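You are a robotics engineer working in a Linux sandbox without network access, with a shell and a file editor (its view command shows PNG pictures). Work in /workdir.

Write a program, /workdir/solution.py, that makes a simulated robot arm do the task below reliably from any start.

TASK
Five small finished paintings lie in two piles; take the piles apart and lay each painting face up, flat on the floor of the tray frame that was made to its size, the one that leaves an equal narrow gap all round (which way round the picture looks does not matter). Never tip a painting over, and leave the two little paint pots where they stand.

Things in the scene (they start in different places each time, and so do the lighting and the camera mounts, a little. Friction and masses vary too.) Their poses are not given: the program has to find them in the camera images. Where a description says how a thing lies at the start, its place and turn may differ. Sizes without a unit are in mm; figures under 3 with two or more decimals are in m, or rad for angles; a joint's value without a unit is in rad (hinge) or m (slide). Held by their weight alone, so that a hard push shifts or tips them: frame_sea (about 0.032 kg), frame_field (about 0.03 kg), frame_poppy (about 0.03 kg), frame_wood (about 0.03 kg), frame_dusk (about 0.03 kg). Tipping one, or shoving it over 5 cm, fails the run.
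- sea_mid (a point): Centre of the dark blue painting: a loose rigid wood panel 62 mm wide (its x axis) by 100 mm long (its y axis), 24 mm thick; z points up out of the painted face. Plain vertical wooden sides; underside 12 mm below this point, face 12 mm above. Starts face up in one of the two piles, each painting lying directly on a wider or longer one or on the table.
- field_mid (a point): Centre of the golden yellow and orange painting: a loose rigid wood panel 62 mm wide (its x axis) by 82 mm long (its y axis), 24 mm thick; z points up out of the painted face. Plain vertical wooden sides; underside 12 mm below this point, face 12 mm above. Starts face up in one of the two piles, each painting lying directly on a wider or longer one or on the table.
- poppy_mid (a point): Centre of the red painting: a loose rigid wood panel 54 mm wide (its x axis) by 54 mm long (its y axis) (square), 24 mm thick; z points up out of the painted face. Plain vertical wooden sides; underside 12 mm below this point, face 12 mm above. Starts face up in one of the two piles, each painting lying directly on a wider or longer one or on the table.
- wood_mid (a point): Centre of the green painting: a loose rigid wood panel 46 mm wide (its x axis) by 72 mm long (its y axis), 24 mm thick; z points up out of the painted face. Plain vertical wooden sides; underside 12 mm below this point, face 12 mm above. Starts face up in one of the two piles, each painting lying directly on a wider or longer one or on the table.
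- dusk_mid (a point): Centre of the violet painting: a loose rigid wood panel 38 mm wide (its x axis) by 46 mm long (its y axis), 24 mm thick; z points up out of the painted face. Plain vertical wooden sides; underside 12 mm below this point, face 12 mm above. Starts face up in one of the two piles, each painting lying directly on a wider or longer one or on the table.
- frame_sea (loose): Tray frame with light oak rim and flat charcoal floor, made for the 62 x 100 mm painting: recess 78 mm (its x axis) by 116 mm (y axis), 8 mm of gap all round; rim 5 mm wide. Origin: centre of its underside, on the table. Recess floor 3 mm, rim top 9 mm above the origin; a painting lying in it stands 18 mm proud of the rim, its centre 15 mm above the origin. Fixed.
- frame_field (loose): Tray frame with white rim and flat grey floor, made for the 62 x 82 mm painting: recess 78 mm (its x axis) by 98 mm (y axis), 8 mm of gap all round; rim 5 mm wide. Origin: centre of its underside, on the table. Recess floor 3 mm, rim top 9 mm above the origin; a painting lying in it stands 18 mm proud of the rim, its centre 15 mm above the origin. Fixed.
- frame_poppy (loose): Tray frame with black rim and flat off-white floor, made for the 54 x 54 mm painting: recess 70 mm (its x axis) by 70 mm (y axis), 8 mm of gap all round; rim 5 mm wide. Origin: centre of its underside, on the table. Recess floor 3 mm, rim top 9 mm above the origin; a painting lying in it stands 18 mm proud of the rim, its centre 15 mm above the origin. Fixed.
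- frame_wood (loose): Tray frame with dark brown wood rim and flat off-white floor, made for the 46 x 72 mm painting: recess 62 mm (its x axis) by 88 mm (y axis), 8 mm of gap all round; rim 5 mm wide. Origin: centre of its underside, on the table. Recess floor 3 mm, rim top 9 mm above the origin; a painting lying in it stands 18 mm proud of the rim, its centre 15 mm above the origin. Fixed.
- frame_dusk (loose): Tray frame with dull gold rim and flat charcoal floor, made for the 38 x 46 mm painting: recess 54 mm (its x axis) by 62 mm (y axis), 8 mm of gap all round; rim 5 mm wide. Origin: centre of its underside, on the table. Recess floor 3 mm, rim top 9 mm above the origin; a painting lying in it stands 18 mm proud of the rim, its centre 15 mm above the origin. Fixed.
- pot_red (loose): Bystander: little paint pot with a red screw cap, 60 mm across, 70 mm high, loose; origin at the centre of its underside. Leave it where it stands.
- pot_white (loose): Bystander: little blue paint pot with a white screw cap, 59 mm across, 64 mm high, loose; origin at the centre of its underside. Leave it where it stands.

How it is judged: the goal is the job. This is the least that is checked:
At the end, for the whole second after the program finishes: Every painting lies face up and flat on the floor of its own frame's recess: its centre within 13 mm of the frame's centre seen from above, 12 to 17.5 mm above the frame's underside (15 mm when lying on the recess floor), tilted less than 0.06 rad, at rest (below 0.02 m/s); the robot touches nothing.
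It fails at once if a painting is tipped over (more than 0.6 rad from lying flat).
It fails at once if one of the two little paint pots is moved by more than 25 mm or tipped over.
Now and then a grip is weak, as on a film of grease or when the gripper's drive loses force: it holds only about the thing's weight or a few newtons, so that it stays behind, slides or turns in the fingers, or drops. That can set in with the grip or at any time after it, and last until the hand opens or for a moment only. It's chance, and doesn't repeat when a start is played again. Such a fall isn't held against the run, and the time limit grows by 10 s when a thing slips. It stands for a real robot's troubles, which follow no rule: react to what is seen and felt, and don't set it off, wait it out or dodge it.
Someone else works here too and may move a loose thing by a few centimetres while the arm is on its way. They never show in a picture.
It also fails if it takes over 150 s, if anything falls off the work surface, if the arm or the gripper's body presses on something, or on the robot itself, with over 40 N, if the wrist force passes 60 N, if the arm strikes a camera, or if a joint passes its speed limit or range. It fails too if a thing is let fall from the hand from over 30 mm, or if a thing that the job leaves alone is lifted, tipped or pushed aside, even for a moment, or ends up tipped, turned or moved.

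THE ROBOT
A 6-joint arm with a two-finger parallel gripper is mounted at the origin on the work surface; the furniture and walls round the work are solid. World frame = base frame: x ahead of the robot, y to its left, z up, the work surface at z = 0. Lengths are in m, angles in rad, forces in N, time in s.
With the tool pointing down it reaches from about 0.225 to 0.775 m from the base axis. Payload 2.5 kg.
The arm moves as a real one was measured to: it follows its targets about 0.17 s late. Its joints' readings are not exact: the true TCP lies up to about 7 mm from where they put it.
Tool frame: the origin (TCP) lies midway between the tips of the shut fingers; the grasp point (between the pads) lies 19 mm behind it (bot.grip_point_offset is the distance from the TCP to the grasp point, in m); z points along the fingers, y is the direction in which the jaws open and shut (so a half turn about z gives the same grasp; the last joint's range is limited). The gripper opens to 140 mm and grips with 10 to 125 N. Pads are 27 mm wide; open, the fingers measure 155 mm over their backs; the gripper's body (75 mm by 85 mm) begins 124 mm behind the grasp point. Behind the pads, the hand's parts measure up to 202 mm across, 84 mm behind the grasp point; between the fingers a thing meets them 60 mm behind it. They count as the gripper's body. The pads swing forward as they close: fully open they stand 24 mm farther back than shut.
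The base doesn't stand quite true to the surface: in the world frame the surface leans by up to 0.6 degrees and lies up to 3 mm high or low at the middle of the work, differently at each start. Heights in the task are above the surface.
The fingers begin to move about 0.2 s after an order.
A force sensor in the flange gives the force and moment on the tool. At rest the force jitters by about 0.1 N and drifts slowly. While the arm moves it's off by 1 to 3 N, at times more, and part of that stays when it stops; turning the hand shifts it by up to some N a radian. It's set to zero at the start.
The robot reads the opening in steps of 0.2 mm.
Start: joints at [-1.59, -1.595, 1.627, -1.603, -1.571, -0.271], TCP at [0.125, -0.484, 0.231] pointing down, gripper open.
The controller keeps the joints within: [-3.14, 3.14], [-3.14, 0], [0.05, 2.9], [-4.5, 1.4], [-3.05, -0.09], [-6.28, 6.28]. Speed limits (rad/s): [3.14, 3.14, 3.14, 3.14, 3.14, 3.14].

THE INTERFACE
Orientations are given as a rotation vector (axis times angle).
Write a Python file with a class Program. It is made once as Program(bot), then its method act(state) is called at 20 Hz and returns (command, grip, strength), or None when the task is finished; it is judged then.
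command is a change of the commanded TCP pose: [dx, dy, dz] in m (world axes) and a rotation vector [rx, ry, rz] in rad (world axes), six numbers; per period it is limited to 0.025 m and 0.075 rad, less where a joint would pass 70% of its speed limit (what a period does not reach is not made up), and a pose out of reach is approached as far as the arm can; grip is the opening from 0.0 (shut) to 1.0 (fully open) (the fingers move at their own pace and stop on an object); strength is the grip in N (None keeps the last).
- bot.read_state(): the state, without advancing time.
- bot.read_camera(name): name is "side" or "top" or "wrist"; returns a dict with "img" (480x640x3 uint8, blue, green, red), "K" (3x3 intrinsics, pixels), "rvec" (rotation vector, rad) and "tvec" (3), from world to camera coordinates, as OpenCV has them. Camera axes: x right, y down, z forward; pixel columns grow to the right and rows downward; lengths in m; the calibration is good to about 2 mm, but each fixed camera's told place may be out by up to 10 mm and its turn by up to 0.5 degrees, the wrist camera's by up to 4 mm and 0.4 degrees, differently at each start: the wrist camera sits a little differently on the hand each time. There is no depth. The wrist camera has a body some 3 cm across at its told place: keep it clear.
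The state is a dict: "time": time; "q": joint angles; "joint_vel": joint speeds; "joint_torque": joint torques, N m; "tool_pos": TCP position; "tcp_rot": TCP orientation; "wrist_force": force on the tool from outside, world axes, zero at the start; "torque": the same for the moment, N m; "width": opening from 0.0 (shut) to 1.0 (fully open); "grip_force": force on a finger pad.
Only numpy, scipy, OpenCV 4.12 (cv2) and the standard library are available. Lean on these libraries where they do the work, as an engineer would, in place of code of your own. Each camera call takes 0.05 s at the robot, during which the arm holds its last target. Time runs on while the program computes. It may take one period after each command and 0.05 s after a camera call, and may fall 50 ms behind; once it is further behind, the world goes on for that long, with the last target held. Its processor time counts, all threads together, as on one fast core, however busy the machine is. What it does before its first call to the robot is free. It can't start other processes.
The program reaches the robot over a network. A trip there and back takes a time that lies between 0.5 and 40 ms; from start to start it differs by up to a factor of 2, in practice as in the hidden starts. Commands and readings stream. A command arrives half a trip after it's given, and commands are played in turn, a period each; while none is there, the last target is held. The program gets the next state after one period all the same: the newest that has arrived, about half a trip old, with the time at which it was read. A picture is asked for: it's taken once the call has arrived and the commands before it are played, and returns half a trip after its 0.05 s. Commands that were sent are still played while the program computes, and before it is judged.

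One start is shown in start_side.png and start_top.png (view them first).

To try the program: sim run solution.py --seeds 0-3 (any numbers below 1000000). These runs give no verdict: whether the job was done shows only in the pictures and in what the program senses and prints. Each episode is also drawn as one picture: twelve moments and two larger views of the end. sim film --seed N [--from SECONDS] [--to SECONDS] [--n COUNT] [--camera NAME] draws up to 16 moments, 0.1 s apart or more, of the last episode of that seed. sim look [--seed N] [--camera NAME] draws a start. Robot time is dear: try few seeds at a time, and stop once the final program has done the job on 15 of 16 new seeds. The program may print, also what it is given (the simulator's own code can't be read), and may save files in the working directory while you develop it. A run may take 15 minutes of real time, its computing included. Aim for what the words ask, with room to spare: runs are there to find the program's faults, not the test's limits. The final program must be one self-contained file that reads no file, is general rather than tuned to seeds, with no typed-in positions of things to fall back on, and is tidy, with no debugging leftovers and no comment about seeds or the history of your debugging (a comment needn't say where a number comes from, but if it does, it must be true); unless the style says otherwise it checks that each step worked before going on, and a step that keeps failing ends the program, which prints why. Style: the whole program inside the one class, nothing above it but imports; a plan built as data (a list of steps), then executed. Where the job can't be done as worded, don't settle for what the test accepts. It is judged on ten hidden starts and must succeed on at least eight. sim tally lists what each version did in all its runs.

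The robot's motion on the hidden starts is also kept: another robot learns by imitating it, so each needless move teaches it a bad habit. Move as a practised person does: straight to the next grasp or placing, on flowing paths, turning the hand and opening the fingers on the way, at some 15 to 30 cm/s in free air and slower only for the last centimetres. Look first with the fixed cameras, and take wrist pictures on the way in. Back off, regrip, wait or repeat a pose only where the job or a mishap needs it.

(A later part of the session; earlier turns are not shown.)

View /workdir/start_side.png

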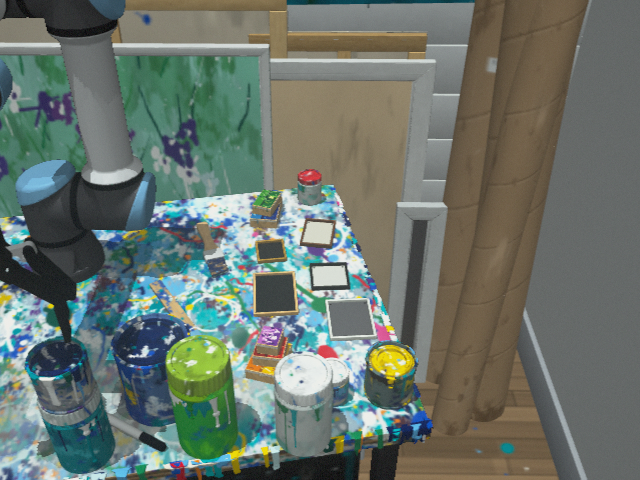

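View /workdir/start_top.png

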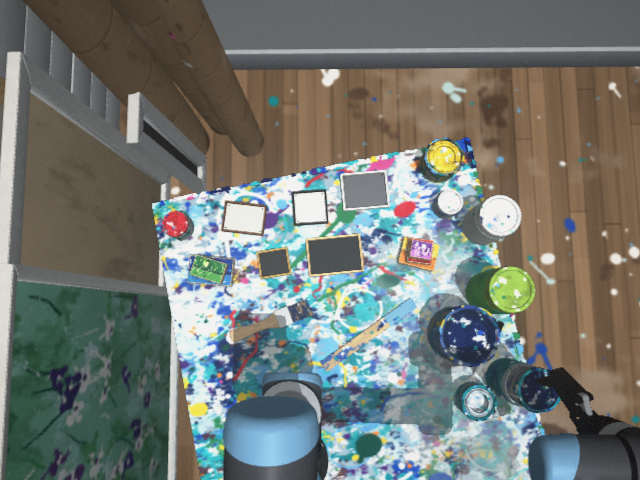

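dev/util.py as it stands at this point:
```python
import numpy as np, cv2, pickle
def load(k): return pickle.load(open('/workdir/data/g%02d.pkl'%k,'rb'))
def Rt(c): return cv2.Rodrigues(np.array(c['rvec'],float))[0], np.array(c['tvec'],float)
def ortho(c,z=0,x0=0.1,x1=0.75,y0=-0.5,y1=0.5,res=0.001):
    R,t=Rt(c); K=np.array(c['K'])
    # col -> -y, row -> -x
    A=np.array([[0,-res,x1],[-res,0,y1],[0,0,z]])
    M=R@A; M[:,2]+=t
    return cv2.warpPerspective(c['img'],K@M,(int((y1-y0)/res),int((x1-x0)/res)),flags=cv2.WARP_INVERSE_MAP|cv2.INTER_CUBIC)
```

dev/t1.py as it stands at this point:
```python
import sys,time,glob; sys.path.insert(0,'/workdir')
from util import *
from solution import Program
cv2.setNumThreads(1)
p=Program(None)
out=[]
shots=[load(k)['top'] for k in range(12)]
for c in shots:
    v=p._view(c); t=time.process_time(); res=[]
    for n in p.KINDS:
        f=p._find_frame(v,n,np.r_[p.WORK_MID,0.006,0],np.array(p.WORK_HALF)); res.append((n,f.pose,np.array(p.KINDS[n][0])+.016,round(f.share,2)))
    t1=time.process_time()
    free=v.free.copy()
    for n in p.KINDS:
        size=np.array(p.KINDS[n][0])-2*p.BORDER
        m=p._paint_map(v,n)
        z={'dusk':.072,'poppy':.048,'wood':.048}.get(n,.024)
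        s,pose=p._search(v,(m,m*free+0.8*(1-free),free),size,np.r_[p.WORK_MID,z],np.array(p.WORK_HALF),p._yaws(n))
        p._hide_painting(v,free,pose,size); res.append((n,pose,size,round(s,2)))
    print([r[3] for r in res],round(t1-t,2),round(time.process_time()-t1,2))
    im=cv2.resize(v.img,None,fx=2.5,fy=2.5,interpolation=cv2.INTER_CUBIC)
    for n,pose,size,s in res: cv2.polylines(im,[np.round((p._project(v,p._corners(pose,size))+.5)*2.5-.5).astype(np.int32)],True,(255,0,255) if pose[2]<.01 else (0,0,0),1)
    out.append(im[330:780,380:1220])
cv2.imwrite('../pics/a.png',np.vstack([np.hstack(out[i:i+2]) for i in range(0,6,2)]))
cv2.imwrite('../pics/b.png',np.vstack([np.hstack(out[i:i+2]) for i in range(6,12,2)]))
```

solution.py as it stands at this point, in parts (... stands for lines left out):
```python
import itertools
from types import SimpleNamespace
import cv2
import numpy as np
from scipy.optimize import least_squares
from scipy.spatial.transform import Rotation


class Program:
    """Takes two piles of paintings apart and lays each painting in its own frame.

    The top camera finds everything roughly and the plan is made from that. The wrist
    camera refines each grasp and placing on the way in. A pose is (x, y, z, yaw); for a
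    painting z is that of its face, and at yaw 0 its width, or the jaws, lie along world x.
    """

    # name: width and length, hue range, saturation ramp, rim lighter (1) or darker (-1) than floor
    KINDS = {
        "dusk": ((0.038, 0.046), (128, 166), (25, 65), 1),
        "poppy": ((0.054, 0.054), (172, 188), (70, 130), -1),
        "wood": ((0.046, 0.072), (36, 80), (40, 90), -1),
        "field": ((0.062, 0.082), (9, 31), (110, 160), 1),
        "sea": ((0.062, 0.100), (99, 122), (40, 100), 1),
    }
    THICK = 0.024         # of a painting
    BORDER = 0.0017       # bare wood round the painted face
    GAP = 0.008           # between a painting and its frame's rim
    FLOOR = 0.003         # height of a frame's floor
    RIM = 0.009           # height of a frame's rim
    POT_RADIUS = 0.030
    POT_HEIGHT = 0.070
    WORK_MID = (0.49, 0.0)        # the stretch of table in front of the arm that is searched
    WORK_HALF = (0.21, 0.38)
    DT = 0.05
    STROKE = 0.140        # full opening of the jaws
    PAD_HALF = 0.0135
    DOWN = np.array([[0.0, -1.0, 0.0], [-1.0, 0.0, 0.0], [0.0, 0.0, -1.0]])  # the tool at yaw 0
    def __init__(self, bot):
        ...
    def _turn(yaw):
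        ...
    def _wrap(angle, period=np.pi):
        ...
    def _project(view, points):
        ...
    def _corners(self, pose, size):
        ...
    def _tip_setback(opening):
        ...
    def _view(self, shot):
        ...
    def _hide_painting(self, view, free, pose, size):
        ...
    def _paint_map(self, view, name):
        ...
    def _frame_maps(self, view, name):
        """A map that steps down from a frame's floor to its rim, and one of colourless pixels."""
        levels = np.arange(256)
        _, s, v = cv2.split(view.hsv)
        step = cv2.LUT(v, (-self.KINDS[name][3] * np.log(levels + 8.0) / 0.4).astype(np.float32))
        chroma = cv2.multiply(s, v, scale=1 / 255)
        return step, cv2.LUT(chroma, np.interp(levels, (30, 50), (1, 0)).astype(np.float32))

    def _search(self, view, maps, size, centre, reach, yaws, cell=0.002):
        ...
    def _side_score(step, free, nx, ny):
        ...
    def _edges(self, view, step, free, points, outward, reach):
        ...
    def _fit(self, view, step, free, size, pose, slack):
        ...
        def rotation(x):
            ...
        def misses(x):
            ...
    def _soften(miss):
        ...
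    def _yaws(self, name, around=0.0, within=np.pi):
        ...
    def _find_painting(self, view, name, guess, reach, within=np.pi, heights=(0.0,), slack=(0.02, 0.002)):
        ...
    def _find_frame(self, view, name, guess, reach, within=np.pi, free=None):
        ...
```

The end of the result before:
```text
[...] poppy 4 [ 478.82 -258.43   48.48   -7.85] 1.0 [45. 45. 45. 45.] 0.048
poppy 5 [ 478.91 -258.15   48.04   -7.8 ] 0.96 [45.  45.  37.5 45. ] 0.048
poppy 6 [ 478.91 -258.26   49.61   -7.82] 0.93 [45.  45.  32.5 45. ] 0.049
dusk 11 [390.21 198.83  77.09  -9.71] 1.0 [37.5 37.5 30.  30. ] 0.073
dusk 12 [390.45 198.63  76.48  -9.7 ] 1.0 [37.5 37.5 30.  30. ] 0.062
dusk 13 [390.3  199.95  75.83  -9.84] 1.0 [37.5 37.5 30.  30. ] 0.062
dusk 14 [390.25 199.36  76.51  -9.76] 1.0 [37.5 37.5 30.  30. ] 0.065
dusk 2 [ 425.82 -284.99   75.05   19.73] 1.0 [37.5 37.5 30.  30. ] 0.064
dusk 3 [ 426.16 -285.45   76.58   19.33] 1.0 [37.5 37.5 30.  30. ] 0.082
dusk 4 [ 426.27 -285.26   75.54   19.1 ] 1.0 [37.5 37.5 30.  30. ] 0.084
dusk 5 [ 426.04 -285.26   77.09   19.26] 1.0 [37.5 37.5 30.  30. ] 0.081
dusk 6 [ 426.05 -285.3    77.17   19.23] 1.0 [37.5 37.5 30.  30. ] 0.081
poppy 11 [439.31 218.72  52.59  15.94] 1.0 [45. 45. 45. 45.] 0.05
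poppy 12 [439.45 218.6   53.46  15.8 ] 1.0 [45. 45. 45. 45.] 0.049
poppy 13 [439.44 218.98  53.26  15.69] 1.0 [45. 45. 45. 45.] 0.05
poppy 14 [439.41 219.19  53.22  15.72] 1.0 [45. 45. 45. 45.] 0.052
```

```bash
cd /workdir; cat > solution.py <<'E'
import itertools
from types import SimpleNamespace

import cv2
import numpy as np
from scipy.optimize import least_squares
from scipy.spatial.transform import Rotation


class Program:
    """Takes two piles of paintings apart and lays each painting in its own frame.

    The top camera finds everything roughly, and the plan is made from that. The wrist camera
    refines each grasp and each placing on the way in. The hand always points down, so a pose
    is (x, y, z, yaw). At yaw 0 the jaws, or a thing's width, lie along world x. A painting's
    z is that of its face. Steps are generators that yield once per control period.
    """

    class Mishap(Exception):
        """A step did not work; the painting has to be found and picked up again."""

    # name: width and length, hue range, saturation ramp, log brightness of rim over floor
    KINDS = {
        "dusk": ((0.038, 0.046), (128, 166), (25, 65), 0.4),
        "poppy": ((0.054, 0.054), (172, 188), (70, 130), -0.5),
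        "wood": ((0.046, 0.072), (36, 80), (40, 90), -0.4),
        "field": ((0.062, 0.082), (9, 31), (110, 160), 0.2),
        "sea": ((0.062, 0.100), (99, 122), (40, 100), 0.4),
    }
    THICK = 0.024               # of a painting
    BORDER = 0.0014             # bare wood round the painted face
    GAP = 0.008                 # between a painting and its frame's rim
    FLOOR = 0.003               # height of a frame's floor
    RIM = 0.009                 # height of a frame's rim
    POT_WIDTH = 0.060
    POT_HEIGHT = 0.070
    WORK_MID = (0.49, 0.0)      # the stretch of table in front of the arm that is searched
    WORK_HALF = (0.21, 0.40)

    DT = 0.05
    FULL_OPENING = 0.140
    PAD_HALF = 0.0135
    DOWN = np.array([[0.0, -1.0, 0.0], [-1.0, 0.0, 0.0], [0.0, 0.0, -1.0]])  # the tool at yaw 0

    SPEED = 0.23                # mean speed of a long stroke
    TURN_SPEED = 0.8
    CREEP = 0.015               # speed at which a painting meets its frame's floor
    STRENGTH = 25.0
    BITE = 0.0135               # how far the fingertips reach below a painting's face
    PLAY = 0.010                # room beside each pad on the way down
    HOVER = 0.030               # height over the target at which the last picture is taken
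    TOUCH_FORCE = 2.5
    BUMP_FORCE = 9.0
    LEAST_GAP = 0.004           # a placing that leaves less than this anywhere is done again
    TRIES = 5

    def __init__(self, bot):
        self.bot = bot
        self.run = self._run()
        self.state = None
        self.command = None             # the commanded pose
        self.strokes = []               # overlapping moves whose sum is the motion
        self.opening = self.FULL_OPENING
        self.mount = None               # tool to wrist camera, as told
        self.mount_error = np.zeros(3)
        self.paintings, self.frames, self.pots = {}, {}, []
        self.offsets = []               # wrist camera's places less the top camera's
        self.soundings = []             # (x, y, table height, its error)
        self.held = None

    def act(self, state):
        self.state = state
        if self.command is None:
            rot = Rotation.from_rotvec(state["tcp_rot"]).as_matrix()
            self.command = self._tool_pose(rot, state["tool_pos"])
        if next(self.run, "done") == "done":
            return None
        move = self._advance()
        return np.r_[move[:3], 0.0, 0.0, move[3]], self.opening / self.FULL_OPENING, self.STRENGTH

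    # ------------------------------------------------------------------ the plan

    def _run(self):
        try:
            yield from self._execute(self._plan(self._survey()))
        except self.Mishap as why:
            print(f"Giving up: {why}.")
            self._halt()
        self._stroke([0, 0, 0.08, 0])
        yield from self._finish()

    def _plan(self, piles):
        """The steps for the order of least travel that always takes from the top of a pile."""
        def allowed(order):
            return all([name for name in order if name in pile] == pile for pile in piles)

        def travel(order):
            stops = [things[name].pose[:2] for name in order for things in (self.paintings, self.frames)]
            return np.linalg.norm(np.diff([self.command[:2]] + stops, axis=0), axis=1).sum()

        order = min(filter(allowed, itertools.permutations(self.KINDS)), key=travel)
        print("Piles, from the top:", piles, "Order:", list(order))
        return [(action, name) for name in order for action in ("pick", "place", "check")]

    def _execute(self, plan):
        actions = {"find": self._find, "pick": self._pick, "place": self._place, "check": self._check}
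        failures = dict.fromkeys(self.KINDS, 0)
        while plan:
            action, name = plan.pop(0)
            try:
                yield from actions[action](name)
            except self.Mishap as why:
                failures[name] += 1
                if failures[name] == self.TRIES:
                    raise self.Mishap(f"{name} failed {self.TRIES} times, last in '{action}': {why}")
                print(f"{self.state['time']:.1f} s: {action} {name}: {why}; trying again.")
                plan = [(again, name) for again in actions] + [step for step in plan if step[1] != name]
        print("All five paintings lie in their frames.")

    # ------------------------------------------------------------------ the steps

    def _pick(self, name):
        painting = self.paintings[name]
        across = self._choose_side(name)
        width = self._size(name)[across]
        opening = width + 2 * self.PLAY
        rise = np.array([0, 0, self.BITE + self.HOVER, 0])

        def grasp():
            yaw = self._wrap(painting.pose[3] + across * np.pi / 2, self._symmetry(name, across))
            return np.r_[painting.pose[:2], painting.pose[2] - self.BITE - self._tip_setback(width), yaw]

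        def look():
            view = self._wrist_view()
            seen = self._see_painting(view, name)
            if len(self.offsets) < 3:
                yield from self._align(view)
            return seen

        side = self._travel(grasp() + rise, (opening / 2 + 0.012, self.PAD_HALF), 0.0)
        yield from self._until(lambda: self._left(side) < 0.8)
        self.opening = opening
        yield from self._until(lambda: self._left(side) * np.linalg.norm(side.delta[:2]) < 0.06)
        if side.ticks - side.tick > 6 and (yield from look()):
            self._steer(grasp() + rise)
        for _ in range(4):
            yield from self._finish(early=2)
            yield from self._until(lambda: abs(self._width() - opening) < 0.004, 1.0)
            if not (yield from look()):
                raise self.Mishap("the painting is not where it was")
            if self._steer(grasp() + rise):
                break
        else:
            raise self.Mishap("the painting's place keeps changing")
        self._stroke(-rise, 0.6)
        yield from self._guarded(lambda: not self.strokes)
        self.opening = 0.0
        yield from self._until(lambda: self.state["grip_force"] > 0.3 * self.STRENGTH
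                               or self._width() < width - 0.005, 1.0)
        yield
        if abs(self._width() - width) > 0.004:
            raise self.Mishap(f"the jaws closed to {1000 * self._width():.0f} mm")
        self.held = SimpleNamespace(name=name, across=across, width=width, droop=0.0,
                                    pose=self._relative(self._goal(), painting.pose))
        painting.layer = None

    def _place(self, name):
        frame, held = self.frames[name], self.held
        rise = np.array([0, 0, self.HOVER, 0])

        def seat():
            yaw = self._wrap(frame.pose[3] - held.pose[3], self._symmetry(name, held.across))
            face = self._table(frame.pose)[0] + self.FLOOR + self.THICK + held.droop
            return np.r_[[*frame.pose[:2], face] - self._turn(yaw) @ held.pose[:3], yaw]

        half = (held.width / 2 + 0.01, self._size(name)[1 - held.across] / 2)
        side = self._travel(seat() + rise, half, held.pose[2] - self.THICK)
        # The hand hides what lies on the side away from the wrist camera; the top camera sees it.
        hidden = side.delta[:3] @ self._turn(self.command[3]) @ self.DOWN[:, 0] < 0
        ahead = 0.13 if hidden else 0.08
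        yield from self._until(lambda: side.tick > 0
                               and self._left(side) * np.linalg.norm(side.delta[:2]) < ahead)
        if self._watch_frame(name) if hidden else self._see_held_and_frame(name):
            self._steer(seat() + rise)
        for _ in range(5):
            yield from self._finish(early=2)
            if not self._see_held_and_frame(name):
                self._steer(seat() + np.r_[self._turn(seat()[3]) @ [0, 0.07, 0.09], 0])
            elif self._steer(seat() + rise):
                break
        else:
            yield from self._lower(seat())
            raise self.Mishap("its frame cannot be made out")
        yield from self._lower(seat())

    def _lower(self, seat):
        """Lower the held painting until it is felt to rest, then let go of it."""
        held = self.held
        doubt = 0.001 + 2 * self._table(seat)[1]
        self._stroke([0, 0, seat[2] + doubt + 0.002 - self._goal()[2], 0], 0.55)
        yield from self._guarded(lambda: self._time_left() <= 3)
        forces = [self.state["wrist_force"][2]]
        while forces[-1] - np.median(forces[:8]) < self.TOUCH_FORCE and self.command[2] > seat[2] - doubt - 0.008:
            self._stroke([0, 0, -self.CREEP * self.DT, 0], self.DT)
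            yield from self._wait()
            forces.append(self.state["wrist_force"][2])
        self._halt()
        rest = self._absolute(self._goal(), held.pose)
        self.paintings[held.name].pose = rest
        if abs(self._goal()[2] - seat[2]) < doubt + 0.002 and held.droop < 0.002:
            self.soundings.append((*rest[:2], rest[2] - self.THICK - self.FLOOR, 0.001))
        self.held = None
        self.opening = held.width + self.PLAY
        yield from self._until(lambda: self._width() > held.width + 0.003, 1.0)

    def _check(self, name):
        """See that the painting just let go of lies in the middle of its frame."""
        view = self._wrist_view()
        painting, frame = self.paintings[name], self.frames[name]
        if not self._see_painting(view, name):
            raise self.Mishap("the painting is not to be seen")
        self._hide(view, painting.pose, self._size(name))
        self._see_frame(view, name)
        inside = self._relative(frame.pose, painting.pose)
        inside[3] = self._wrap(inside[3], self._symmetry(name))
        reach = np.abs(self._corners(inside, self._size(name))[:, :2]).max(axis=0)
        gap = (self._size(name) / 2 + self.GAP - reach).min()
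        if gap < self.LEAST_GAP:
            raise self.Mishap(f"the narrowest gap is {1000 * gap:.1f} mm")
        print(f"{self.state['time']:.1f} s: {name} is in its frame, narrowest gap {1000 * gap:.1f} mm.")
        yield

    def _find(self, name):
        """After a mishap: open the hand and find the painting, from higher up if need be."""
        painting = self.paintings[name]
        self.held = None
        self._halt()
        self.opening = max(self.opening, self._size(name)[0] + 2 * self.PLAY)
        yield from self._until(lambda: self._width() > self.opening - 0.002, 1.5)
        if self._see_painting(self._wrist_view(), name, lost=True):
            return
        for _ in range(2):
            back = self._turn(self.command[3]) @ [0, 0.04, 0]
            self._travel(np.r_[painting.pose[:2] + back[:2], 0.15, self.command[3]],
                         (self.opening / 2 + 0.012, self.PAD_HALF), 0.0)
            yield from self._finish()
            if self._see_painting(self._wrist_view(), name, lost=True):
                return
            score, pose = self._spot_painting(self._view(self.bot.read_camera("top")), name)
            if score < 0.7:
                break
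            painting.pose[:2] = pose[:2] + self._shift()
        raise self.Mishap("the painting is nowhere to be seen face up")

    def _choose_side(self, name):
        """0 to grip a painting across its width, 1 across its length."""
        painting = self.paintings[name]
        tips = painting.pose[2] - self.BITE

        def trouble(across):
            pose = painting.pose + [0, 0, 0, across * np.pi / 2]
            half = self._size(name)[across] / 2 + self.PLAY
            in_the_way = max(self._height_under(pose, (half + 0.008, self.PAD_HALF), name) - tips,
                             self._height_under(pose, (half + 0.025, self.PAD_HALF), name) - tips - 0.05)
            stays_tilted = abs(painting.tilt[across]) > 0.12
            return in_the_way > 0, stays_tilted, across

        return min((0, 1), key=trouble)

    # ------------------------------------------------------------------ motion

    @staticmethod
    def _ease(u):
        return (1 - np.cos(np.pi * np.clip(u, 0, 1))) / 2

    @staticmethod
    def _unease(share):
        return np.arccos(1 - 2 * np.clip(share, 0, 1)) / np.pi

    def _duration(self, delta):
        return 0.3 + max(np.linalg.norm(delta[:3]) / self.SPEED, abs(delta[3]) / self.TURN_SPEED)

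    def _stroke(self, delta, duration=None, delay=0.0):
        """Add a smooth move to those under way."""
        delta = np.array(delta, float)
        ticks = max(1, round((duration or self._duration(delta)) / self.DT))
        self.strokes.append(SimpleNamespace(delta=delta, ticks=ticks, tick=-round(delay / self.DT)))
        return self.strokes[-1]

    def _left(self, stroke):
        return 1 - self._ease(stroke.tick / stroke.ticks)

    def _time_left(self):
        return max((stroke.ticks - stroke.tick for stroke in self.strokes), default=0)

    def _goal(self):
        return self.command + sum(stroke.delta * self._left(stroke) for stroke in self.strokes)

    def _advance(self):
        """This period's share of all strokes."""
        move = np.zeros(4)
        for stroke in self.strokes:
            before = self._left(stroke)
            stroke.tick += 1
            move += stroke.delta * (before - self._left(stroke))
        self.strokes = [stroke for stroke in self.strokes if stroke.tick < stroke.ticks]
        self.command = self.command + move
        return move

    def _steer(self, target):
        """Bend the motion to end at target. True if that is only a small correction."""
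        delta = target - self._goal()
        self._stroke(delta, max(self._duration(delta), self._time_left() * self.DT))
        return np.linalg.norm(delta[:2]) < 0.007 and abs(delta[2]) < 0.015 and abs(delta[3]) < 0.15

    def _halt(self):
        """Drop all strokes and draw the command down or up to where the lagging arm has got."""
        self.strokes = []
        behind = self.state["tool_pos"][2] - self.command[2]
        if behind > 0:
            self._stroke([0, 0, min(behind, 0.02), 0], self.DT)

    def _travel(self, target, half, lowest):
        """Start an arc to target: a rise, a stroke sideways and a descent, overlapping as far
        as the things on the way allow. half is the half size of hand and load from above,
        lowest the height of their lowest point over the TCP. Returns the stroke sideways."""
        start = self._goal()
        sideways = (target - start) * [1, 1, 0, 1]
        duration = self._duration(sideways)
        u = np.linspace(0.08, 1, 24)
        skip = self.held.name if self.held else None
        floor = np.array([self._height_under(start + sideways * share, np.add(half, 0.008), skip)
                          for share in self._ease(u)]) - lowest
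        peak = max(floor.max() + 0.022, start[2], target[2])
        up, down = np.array([0, 0, peak - start[2], 0]), np.array([0, 0, target[2] - peak, 0])
        t_up, t_down = self._duration(up), self._duration(down)
        risen = t_up * self._unease((floor + 0.008 - start[2]) / (up[2] + 1e-6))
        wait = max(0.0, (risen - u * duration).max())
        sunk = t_down * self._unease((peak - floor - 0.008) / (1e-6 - down[2]))
        blocked = floor + 0.008 > target[2]
        descent = max([duration - 0.7 * t_down, *(u * duration - sunk)[blocked]])
        self._stroke(up)
        if down[2] < 0:
            self._stroke(down, delay=wait + max(descent, 0.0))
        return self._stroke(sideways, delay=wait)

    def _wait(self):
        """Let one period pass, feeling that a held painting is still there."""
        yield
        if self.held and self._width() < self.held.width - 0.004:
            self._lose("the painting slipped out of the fingers")

    def _lose(self, why):
        here = np.r_[self.state["tool_pos"], self.command[3]]
        self.paintings[self.held.name].pose = self._absolute(here, self.held.pose)
        raise self.Mishap(why)

    def _until(self, done, patience=10.0):
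        for _ in range(round(patience / self.DT)):
            if done():
                return
            yield from self._wait()

    def _finish(self, early=0):
        yield from self._until(lambda: self._time_left() <= early)

    def _guarded(self, done):
        """Go on until done, but back off if the hand meets something."""
        free = np.array(self.state["wrist_force"])
        while not done():
            yield from self._wait()
            if np.linalg.norm(self.state["wrist_force"] - free) > self.BUMP_FORCE:
                self._halt()
                if self.held:
                    return
                self._stroke([0, 0, self.HOVER, 0])
                yield from self._finish()
                raise self.Mishap("the hand met something on the way down")

    def _width(self):
        return self.state["width"] * self.FULL_OPENING

    # ------------------------------------------------------------------ what is known of the table

    def _height_under(self, pose, half, skip):
        """Height of the highest known thing under a rectangle, leaving out the painting skip."""
        outline = self._corners(pose, 2 * np.asarray(half))[:, :2].astype(np.float32)
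        things = [(thing.pose, self._size(name)) for name, thing in self.paintings.items() if name != skip]
        things += [(pot.pose, (self.POT_WIDTH, self.POT_WIDTH)) for pot in self.pots]
        tops = [at[2] for at, size in things
                if cv2.intersectConvexConvex(outline, self._corners(at, size)[:, :2].astype(np.float32))[0] > 0]
        return max([self._table(pose)[0] + self.RIM] + tops)

    def _table(self, place):
        """The table's height at a place and its doubt, from a plane through the soundings."""
        def terms(x, y):
            return np.array([1.0, x - self.WORK_MID[0], y - self.WORK_MID[1]])

        weight, pull = np.diag(1 / np.square([0.004, 0.009, 0.009])), np.zeros(3)
        for x, y, z, error in self.soundings:
            weight += np.outer(terms(x, y), terms(x, y)) / error ** 2
            pull += terms(x, y) * z / error ** 2
        gain = np.linalg.solve(weight, terms(*place[:2]))
        return gain @ pull, np.sqrt(gain @ terms(*place[:2]))

    def _shift(self):
        return np.median(self.offsets, axis=0) if self.offsets else np.zeros(2)

    def _update(self, thing, pose):
        """Take the wrist camera's word for a thing, and correct what only the top camera saw."""
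        if thing.rough:
            self.offsets.append(pose[:2] - thing.from_top[:2])
        thing.pose, thing.rough = pose, False
        for other in [*self.paintings.values(), *self.frames.values(), *self.pots]:
            if other.rough:
                other.pose[:2] = other.from_top[:2] + self._shift()

    @staticmethod
    def _thing(pose, **more):
        return SimpleNamespace(pose=pose.copy(), from_top=pose.copy(), rough=True, **more)

    # ------------------------------------------------------------------ looking

    def _survey(self):
        """Find frames, paintings and pots from above. Returns the piles, each from the top down."""
        self._calibrate_wrist(self._view(self.bot.read_camera("wrist")))
        shot = self.bot.read_camera("top")
        view = self._view(shot)
        middle = np.r_[self.WORK_MID, (self.FLOOR + self.RIM) / 2, 0.0]
        for name in sorted(self.KINDS, key=lambda name: -abs(self.KINDS[name][3])):
            pose = self._match_frame(view, name, middle, [(self.WORK_HALF, 0.3), (self.WORK_HALF, np.pi)], 0.7)
            if pose is None:
                raise self.Mishap(f"the frame for {name} is not to be seen")
            self.frames[name] = self._thing(pose)
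            self._hide(view, pose, self._size(name) + 2 * self.GAP + 0.008, 0.0)
        self.pots = [self._thing(pose) for pose in self._spot_pots(view)]

        view, piles, found = self._view(shot), [], {}
        for name in sorted(self.KINDS, key=lambda name: self._size(name).prod()):
            score, found[name] = self._spot_painting(view, name)
            if score < 0.3:
                raise self.Mishap(f"the painting {name} is not to be seen")
            self._hide(view, found[name], self._size(name) - 2 * self.BORDER, 0.012)
            beside = [pile for pile in piles if np.linalg.norm(found[pile[-1]][:2] - found[name][:2]) < 0.05]
            if beside:
                beside[0].append(name)
            else:
                piles.append([name])
        for pile in piles:
            pile.sort(key=lambda name: self._rank(view, name, found[name]))
            for layer, name in enumerate(reversed(pile), 1):
                pose = self._along_ray(view, found[name], layer * self.THICK)
                self.paintings[name] = self._thing(pose, layer=layer, tilt=np.zeros(2))
        return piles

    def _rank(self, view, name, pose):
        """Sorts a pile from the top: smaller ones first, and where the sizes leave it open, the
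        one that shows more of its face."""
        smaller = sum((self._size(other) <= self._size(name)).all() for other in self.KINDS)
        face = np.zeros(view.free.shape, np.uint8)
        cv2.fillConvexPoly(face, self._project(view, self._corners(pose, self._size(name))).astype(np.int32), 1)
        return smaller, -cv2.mean(self._paint_map(view, name), face)[0]

    def _spot_painting(self, view, name):
        """(score, pose) of the best match anywhere; what is hidden may be part of the painting."""
        paint = self._paint_map(view, name)
        fill = paint * view.free + 0.8 * (1 - view.free)
        width, _ = size = self._size(name) - 2 * self.BORDER
        box = np.ones((round(width / 0.004),) * 2, np.float32)
        return max((self._search(view, (paint, fill, view.free), size, spot, 0.024, self._yaws(name, 0.0, np.pi))
                    for spot in self._peaks(view, fill, box, 2 * self.THICK, 3)), key=lambda hit: hit[0])

    def _spot_pots(self, view):
        """The red cap and the white cap: discs of that colour with something else round them."""
        radius = np.hypot(*np.mgrid[-10:11, -10:11]) * 0.004 / (self.POT_WIDTH / 2)
        disc, ring = radius < 0.95, (radius > 1.02) & (radius < 1.3)
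        kernel = (disc / disc.sum() - ring / ring.sum()).astype(np.float32)
        white = (cv2.inRange(view.hsv, (0, 0, 200), (180, 35, 255)) > 0).astype(np.float32)
        return [self._peaks(view, colour * view.free, kernel, self.POT_HEIGHT, 1)[0]
                for colour in (self._paint_map(view, "poppy"), white)]

    def _peaks(self, view, image, kernel, z, count, cell=0.004):
        """The places on the table, at height z, where a kernel fits an image best."""
        corner = np.subtract(self.WORK_MID, self.WORK_HALF)
        grid = np.array([[cell, 0, corner[0]], [0, cell, corner[1]], [0, 0, z], [0, 0, 1]])
        shape = tuple(round(2 * half / cell) for half in self.WORK_HALF)
        plan = cv2.warpPerspective(image, view.P @ grid, shape, flags=cv2.WARP_INVERSE_MAP | cv2.INTER_LINEAR)
        response, places = cv2.filter2D(plan, -1, kernel), []
        for _ in range(count):
            at = cv2.minMaxLoc(response)[3]
            places.append(np.r_[corner + cell * np.array(at), z, 0.0])
            cv2.circle(response, at, len(kernel), -1.0, cv2.FILLED)
        return places

    def _calibrate_wrist(self, view):
        """With the arm at rest: note the told mount, and find its error from the fingertips."""
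        rot = Rotation.from_rotvec(self.state["tcp_rot"]).as_matrix()
        self.mount = (view.rot @ rot, view.rot @ self.state["tool_pos"] + view.tvec)
        view.P = view.K @ np.column_stack(self.mount)
        half, z = self.FULL_OPENING / 2, -self._tip_setback(self.FULL_OPENING)
        edges = [((x, sign * half, z), (0, -sign, 0)) for sign in (1, -1) for x in np.linspace(-0.01, 0.01, 11)]
        edges += [((self.PAD_HALF, sign * (half + y), z), (1, 0, 0))
                  for sign in (1, -1) for y in np.linspace(0.0015, 0.005, 4)]
        points, outward = np.array(edges).transpose(1, 0, 2)
        step = -np.log(view.hsv[..., 2].astype(np.float32) + 30) / 0.6

        def misses(error):
            return ((self._project(view, points + error) - pixels) * normals).sum(axis=1)

        error = np.zeros(3)
        for reach in (10.0, 6.0, 3.0):
            pixels, normals, _, found = self._edges(view, step, points + error, outward, reach)
            error = least_squares(lambda e: misses(e) * found, error, loss="soft_l1", f_scale=0.3, x_scale=0.001).x
        if np.mean(found & (np.abs(misses(error)) < 1.0)) > 0.6 and np.linalg.norm(error) < 0.009:
            self.mount_error = error
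        else:
            print("The fingertips are unclear in the wrist picture; using the told camera mount.")

    def _wrist_view(self):
        """A wrist picture with the tool's pose at that moment and the fingers marked as hiding."""
        shot = self.bot.read_camera("wrist")
        told = Rotation.from_rotvec(shot["rvec"]).as_matrix()
        view = self._view({**shot, "tvec": shot["tvec"] + self.mount[0] @ self.mount_error})
        rot, position = told.T @ self.mount[0], told.T @ (self.mount[1] - shot["tvec"])
        view.tool = self._tool_pose(rot, position)
        width = self._width()
        for sign in (1, -1):
            tip = self._project(view, position + rot @ [self.PAD_HALF, sign * width / 2, -self._tip_setback(width)])
            # A finger's outline in pixels, outward and downward from the corner of its tip.
            outline = np.array([(-3, -3), (14, -3), (36, 20), (160, 50), (260, 240), (-160, 240),
                                (-160, 150), (-35, 135), (-6, 50)])
            cv2.fillPoly(view.free, [np.round(tip + outline * [sign, 1]).astype(np.int32)], 0.0)
        return view

    def _align(self, view):
        """Measure the frames in view, one a period: they tell how far the top camera is out."""
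        for name, frame in self.frames.items():
            u, v = self._project(view, frame.pose[:3]).astype(int)
            if frame.rough and 0 <= u < view.free.shape[1] and 0 <= v < view.free.shape[0] and view.free[v, u]:
                yield
                pose = self._match_frame(view, name, frame.pose, [(0.03, 0.05)], 0.5)
                if pose is not None:
                    self._update(frame, pose)

    def _see_painting(self, view, name, lost=False):
        """Measure a painting that lies somewhere near where it was last seen."""
        painting = self.paintings[name]
        table = self._table(painting.pose)[0]
        if lost:
            searches = [(0.09, np.pi, table + self.THICK * layer) for layer in (1, 2, 3, 1.5)]
        else:
            searches = [(0.022, 0.2, painting.pose[2]), (0.06, np.pi, painting.pose[2])]
        fit = self._match_painting(view, name, painting.pose, searches, lost or painting.layer is None)
        if fit is None:
            return False
        if painting.layer:
            sounding = fit.pose[2] - painting.layer * self.THICK
            if abs(sounding - table) < self.THICK / 2:
                self.soundings.append((*fit.pose[:2], sounding, 0.0025))
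        self._update(painting, fit.pose)
        painting.tilt = fit.tilt
        return True

    def _see_frame(self, view, name):
        frame = self.frames[name]
        guess = np.r_[frame.pose[:2], self._table(frame.pose)[0] + (self.FLOOR + self.RIM) / 2, frame.pose[3]]
        pose = self._match_frame(view, name, guess, [(0.01, 0.05), (0.055, 0.6)], 0.15)
        if pose is not None:
            self._update(frame, pose)
        return pose is not None

    def _see_held_and_frame(self, name):
        """Measure, in one picture, how the painting sits in the fingers and where its frame is."""
        view, held = self._wrist_view(), self.held
        guess = self._absolute(view.tool, held.pose)
        searches = [(0.006, 0.0, guess[2]), (0.03, 0.3, guess[2] - 0.008)]
        fit = self._match_painting(view, name, guess, searches, True)
        if fit is None or fit.pose[2] < guess[2] - self.THICK:
            self._lose("the painting is not seen in the fingers")
        held.pose = self._relative(view.tool, fit.pose)
        pitch = abs(fit.tilt[held.across])
        held.droop = np.sin(pitch) * self._size(name)[1 - held.across] / 2 if pitch > 0.1 else 0.0
        self._hide(view, fit.pose, self._size(name) + 0.002)
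        return self._see_frame(view, name)

    def _watch_frame(self, name):
        """True if the top camera shows that a frame has been moved."""
        frame = self.frames[name]
        view = self._view(self.bot.read_camera("top"))
        pose = self._match_frame(view, name, frame.from_top, [(0.004, 0.0), (0.055, 0.6)], 0.6)
        if pose is None or np.linalg.norm((pose - frame.from_top) * [1, 1, 0, 0.05]) < 0.003:
            return False
        frame.pose[[0, 1, 3]] = *(pose[:2] + self._shift()), pose[3]
        frame.from_top, frame.rough = pose, True
        return True

    # ------------------------------------------------------------------ finding rectangles in a picture

    def _match_painting(self, view, name, guess, searches, may_tilt):
        """The first good fit that the searches, each (reach, turn, z), lead to; or None."""
        size = self._size(name) - 2 * self.BORDER
        paint = self._paint_map(view, name)
        for reach, turn, z in searches:
            _, pose = self._search(view, (paint, paint * view.free, view.free), size, np.r_[guess[:2], z],
                                   reach, self._yaws(name, guess[3], turn))
            fit = self._fit(view, paint, size, pose, 0.02, 0.1 if may_tilt else 0.002)
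            if fit.share > 0.8 and fit.sides.min() > 0.01:
                return fit
        return None

    def _match_frame(self, view, name, guess, searches, least):
        """The pose from the first of the searches, each (reach, turn), that matches at least that
        share of the frame's outline; or None."""
        size = self._size(name) + 2 * self.GAP
        step, plain = self._frame_maps(view, name)
        maps = (step, plain * view.free + 0.8 * (1 - view.free), view.free)
        for reach, turn in searches:
            cell = 0.003 if np.ndim(reach) else 0.002
            _, pose = self._search(view, maps, size, guess, reach, self._yaws(name, guess[3], turn), cell)
            fit = self._fit(view, step, size, pose, 0.0002, 0.002)
            both_ways = min(fit.sides[:2].sum(), fit.sides[2:].sum()) > 0.015
            if fit.share > 0.7 and both_ways and fit.sides.sum() > least * 2 * size.sum():
                return fit.pose
        return None

    def _view(self, shot):
        rot, tvec = Rotation.from_rotvec(shot["rvec"]).as_matrix(), np.asarray(shot["tvec"])
        return SimpleNamespace(hsv=cv2.cvtColor(shot["img"], cv2.COLOR_BGR2HSV), K=shot["K"], rot=rot,
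                               tvec=tvec, P=shot["K"] @ np.c_[rot, tvec],
                               free=np.ones(shot["img"].shape[:2], np.float32))

    def _hide(self, view, pose, size, depth=THICK):
        """Mark the pixels behind a box as telling nothing."""
        top = self._corners(pose, size)
        outline = self._project(view, np.r_[top, top - [0, 0, depth]])
        cv2.fillConvexPoly(view.free, cv2.convexHull(np.round(outline * 16).astype(np.int32)), 0.0, shift=4)

    def _paint_map(self, view, name):
        """How much each pixel has a painting's colour, 0 to 1, in light or in shadow."""
        _, (low, high), saturation, _ = self.KINDS[name]
        levels = np.arange(256)
        off_hue = np.abs(self._wrap(levels - (low + high) / 2, 180))
        tables = (np.clip(((high - low) / 2 - off_hue) / 4 + 0.5, 0, 1),
                  np.interp(levels, saturation, (0, 1)), np.interp(levels, (25, 45), (0, 1)))
        h, s, v = (cv2.LUT(plane, table.astype(np.float32)) for plane, table in zip(cv2.split(view.hsv), tables))
        return h * s * v

    def _frame_maps(self, view, name):
        """A map that steps down from a frame's floor to its rim, and one of colourless pixels."""
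        levels = np.arange(256)
        _, s, v = cv2.split(view.hsv)
        step = cv2.LUT(v, (-np.log(levels + 8.0) / self.KINDS[name][3]).astype(np.float32))
        chroma = cv2.multiply(s, v, scale=1 / 255)
        return step, cv2.LUT(chroma, np.interp(levels, (30, 50), (1, 0)).astype(np.float32))

    def _yaws(self, name, around, turn):
        turn = min(turn, self._symmetry(name) / 2)
        return around + np.linspace(-turn, turn, 2 * int(np.ceil(turn / 0.11)) + 1)

    def _search(self, view, maps, size, centre, reach, yaws, cell=0.002):
        """(score, pose) of the best level rectangle within reach of centre.

        reach is a distance, or one each for x and y. Of the maps, the first steps down by 1 across
        the outline, the second is 1 inside it and the third is 0 where the view is blocked.
        """
        nx, ny = (round(side / 2 / cell) for side in size)
        sx, sy = size[0] / 2 / nx, size[1] / 2 / ny
        best = (-np.inf, None)
        for yaw in yaws:
            turn = self._turn(yaw)
            span = np.abs(turn[:2, :2].T) @ reach if np.ndim(reach) else (reach, reach)
            rx, ry = int(span[0] / sx) + 1, int(span[1] / sy) + 1
            mx, my = rx + nx + 1, ry + ny + 1
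            grid = turn @ [[sx, 0, -mx * sx], [0, sy, -my * sy], [0, 0, 0]]
            grid[:, 2] += centre[:3]
            warp = view.P[:, :3] @ grid
            warp[:, 2] += view.P[:, 3]
            step, fill, free = (cv2.warpPerspective(m, warp, (2 * mx + 1, 2 * my + 1),
                                                    flags=cv2.WARP_INVERSE_MAP | cv2.INTER_LINEAR) for m in maps)
            score = 0.5 * cv2.blur(fill, (2 * nx - 1, 2 * ny - 1))[ny + 1:-ny - 1, nx + 1:-nx - 1]
            score += self._side_score(step, free, nx, ny)
            score += self._side_score(cv2.transpose(step), cv2.transpose(free), ny, nx).T
            _, top, _, (i, j) = cv2.minMaxLoc(score)
            if top > best[0]:
                best = (top, np.r_[centre[:3] + turn @ [(i - rx) * sx, (j - ry) * sy, 0], yaw])
        return best

    @staticmethod
    def _side_score(step, free, nx, ny):
        """Evidence for a rectangle's left and right sides; one in view but absent counts against."""
        seen = cv2.min(free[:, :-2], free[:, 2:])
        drop = (step[:, :-2] - step[:, 2:]).clip(-1, 1) * seen
        drop, seen = (cv2.blur(m, (1, 2 * ny - 1))[ny + 1:-ny - 1] for m in (drop, seen))
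        both = drop[:, 2 * nx:] - drop[:, :-2 * nx] - 0.25 * (seen[:, 2 * nx:] + seen[:, :-2 * nx])
        return both * (ny / (2 * (nx + ny)))

    def _edges(self, view, step, points, outward, reach):
        """Where step falls most steeply across each point, within reach pixels.

        Returns those pixels, the normals in the image, which points are in view and which were found.
        """
        at = self._project(view, points)
        normal = self._project(view, points + 0.001 * outward) - at
        normal /= np.linalg.norm(normal, axis=1, keepdims=True)
        offsets = np.arange(-reach - 1.5, reach + 1.6, 0.5)
        lines = (at[:, None] + offsets[:, None] * normal[:, None]).astype(np.float32)
        values, seen = (cv2.remap(m, lines, None, cv2.INTER_LINEAR) for m in (step, view.free))
        fall = (values[:, :-4] - values[:, 4:]) * (np.minimum(seen[:, :-4], seen[:, 4:]) > 0.9)
        peak = fall[:, 1:-1].argmax(axis=1) + 1
        weight = np.maximum(fall, 1e-6) * (np.abs(np.arange(fall.shape[1]) - peak[:, None]) <= 2)
        offset = (weight @ offsets[2:-2]) / weight.sum(axis=1)
        mid = len(offsets) // 2
        in_view = seen[:, mid - 3:mid + 4].min(axis=1) > 0.9
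        found = in_view & (fall[np.arange(len(at)), peak] > 0.35)
        return at + offset[:, None] * normal, normal, in_view, found

    def _fit(self, view, step, size, pose, z_doubt, tilt_doubt):
        """Fit a rectangle to its edges. Returns its pose, its tilts about its own x and y, the share
        of the outline in view that matches, and the matched length of each side."""
        spacing = 0.0025
        sides = [(np.eye(3)[axis] * sign, axis, k) for k, (axis, sign) in enumerate(itertools.product((0, 1), (1, -1)))]
        points, outward, side = [], [], []
        for normal, axis, k in sides:
            half = size[1 - axis] / 2 - 0.003
            along = np.linspace(-half, half, int(2 * half / spacing) + 1)
            points.extend(normal * size[axis] / 2 + np.outer(along, np.eye(3)[1 - axis]))
            outward.extend([normal] * len(along))
            side.extend([k] * len(along))
        points, outward, side = np.array(points), np.array(outward), np.array(side)
        start = np.r_[pose, 0.0, 0.0]
        doubt = np.array([0.05, 0.05, z_doubt, 1.0, tilt_doubt, tilt_doubt])

        def rotation(x):
            return self._turn(x[3]) @ cv2.Rodrigues(np.array([x[4], x[5], 0.0]))[0]

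        def misses(x):
            return ((self._project(view, points @ rotation(x).T + x[:3]) - pixels) * normals).sum(axis=1)

        def cost(x):
            miss = misses(x)
            softened = np.sign(miss) * np.sqrt(np.log1p((miss / 0.6) ** 2))   # outliers weigh little
            return np.concatenate([softened * found, (x - start) / doubt])

        x = start
        for reach in (4.0, 2.0):
            rot = rotation(x)
            pixels, normals, in_view, found = self._edges(view, step, points @ rot.T + x[:3], outward @ rot.T, reach)
            x = least_squares(cost, x, method="lm", x_scale=doubt, ftol=1e-3).x
        good = found & (np.abs(misses(x)) < 1.2)
        return SimpleNamespace(pose=x[:4], tilt=x[4:], share=good.sum() / max(in_view.sum(), 1),
                               sides=np.bincount(side[good], minlength=4) * spacing)

    # ------------------------------------------------------------------ geometry

    def _size(self, name):
        return np.array(self.KINDS[name][0])

    def _symmetry(self, name, across=0):
        """The least turn that leaves a painting's outline the same."""
        width, length = self._size(name)
        return np.pi / 2 if width == length and not across else np.pi

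    @staticmethod
    def _wrap(angle, period):
        return (angle + period / 2) % period - period / 2

    @staticmethod
    def _turn(yaw):
        c, s = np.cos(yaw), np.sin(yaw)
        return np.array([[c, -s, 0.0], [s, c, 0.0], [0.0, 0.0, 1.0]])

    def _relative(self, base, pose):
        return np.r_[self._turn(-base[3]) @ (pose[:3] - base[:3]), pose[3] - base[3]]

    def _absolute(self, base, pose):
        return np.r_[base[:3] + self._turn(base[3]) @ pose[:3], base[3] + pose[3]]

    def _tool_pose(self, rot, position):
        level = rot @ self.DOWN.T
        return np.r_[position, np.arctan2(level[1, 0], level[0, 0])]

    def _corners(self, pose, size):
        square = np.array([[1, 1, 0], [-1, 1, 0], [-1, -1, 0], [1, -1, 0]])
        return (square * [size[0] / 2, size[1] / 2, 0]) @ self._turn(pose[3]).T + pose[:3]

    @staticmethod
    def _project(view, points):
        q = points @ view.P[:, :3].T + view.P[:, 3]
        return q[..., :2] / q[..., 2:]

    @staticmethod
    def _along_ray(view, pose, z):
        """The pose at height z that the camera sees at the same pixel."""
        eye = -view.rot.T @ view.tvec
        return np.r_[eye + (pose[:3] - eye) * (z - eye[2]) / (pose[2] - eye[2]), pose[3]]

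    @staticmethod
    def _tip_setback(opening):
        """How far behind the TCP the fingertips stand: they swing on links 0.1 m long."""
        return 0.1 - np.sqrt(0.1 ** 2 - (opening / 2 - 0.005) ** 2)
E
cat > dev/t1.py <<'E'
import sys,time,glob; sys.path.insert(0,'/workdir')
from util import *
from solution import Program
cv2.setNumThreads(1)
class B:
    def __init__(s,d): s.d=d
    def read_camera(s,n): return s.d[n]
out=[]
for k in range(12):
    d=load(k); p=Program(B(d)); p.state=d['st']; p.command=np.r_[d['st']['tool_pos'],0]
    t=time.process_time(); piles=p._survey(); p._plan(piles); print(round(time.process_time()-t,2),(p.mount_error*1e3).round(1))
    v=p._view(d['top'])
    res=[(f.pose,p._size(n)+.016) for n,f in p.frames.items()]+[(f.pose,p._size(n)) for n,f in p.paintings.items()]+[(f.pose,(.06,.06)) for f in p.pots]
    im=cv2.resize(d['top']['img'],None,fx=2,fy=2,interpolation=cv2.INTER_CUBIC)
    for pose,size in res: cv2.polylines(im,[np.round((p._project(v,p._corners(pose,size))+.5)*2-.5).astype(np.int32)],True,(255,0,255) if pose[2]<.01 else (0,0,0),1)
    out.append(im[280:620,310:970])
cv2.imwrite('../pics/a.png',np.vstack([np.hstack(out[i:i+3]) for i in range(0,12,3)]))
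E
cd dev; python3 t1.py
```

View /workdir/pics/a.png

```text
Piles, from the top: [['dusk'], ['poppy', 'field'], ['wood', 'sea']] Order: ['wood', 'sea', 'dusk', 'poppy', 'field']
0.95 [-0.7 -3.4 -0.9]
Piles, from the top: [['dusk', 'poppy', 'field'], ['wood', 'sea']] Order: ['wood', 'dusk', 'poppy', 'sea', 'field']
1.26 [-1.6  0.3 -1.7]
Piles, from the top: [['dusk', 'poppy', 'sea'], ['wood', 'field']] Order: ['dusk', 'poppy', 'wood', 'sea', 'field']
1.01 [ 0.9 -0.6 -2.2]
Piles, from the top: [['dusk'], ['poppy', 'sea'], ['wood'], ['field']] Order: ['poppy', 'sea', 'field', 'dusk', 'wood']
0.92 [-2.1  0.2 -0. ]
Piles, from the top: [['dusk', 'poppy', 'field'], ['wood', 'sea']] Order: ['dusk', 'wood', 'sea', 'poppy', 'field']
1.16 [3.6 0.5 1. ]
Traceback (most recent call last):
  File "/workdir/dev/t1.py", line 11, in <module>
    t=time.process_time(); piles=p._survey(); p._plan(piles); print(round(time.process_time()-t,2),(p.mount_error*1e3).round(1))
                                 ~~~~~~~~~^^
  File "/workdir/solution.py", line 442, in _survey
    raise self.Mishap(f"the painting {name} is not to be seen")
solution.Program.Mishap: the painting field is not to be seen
```

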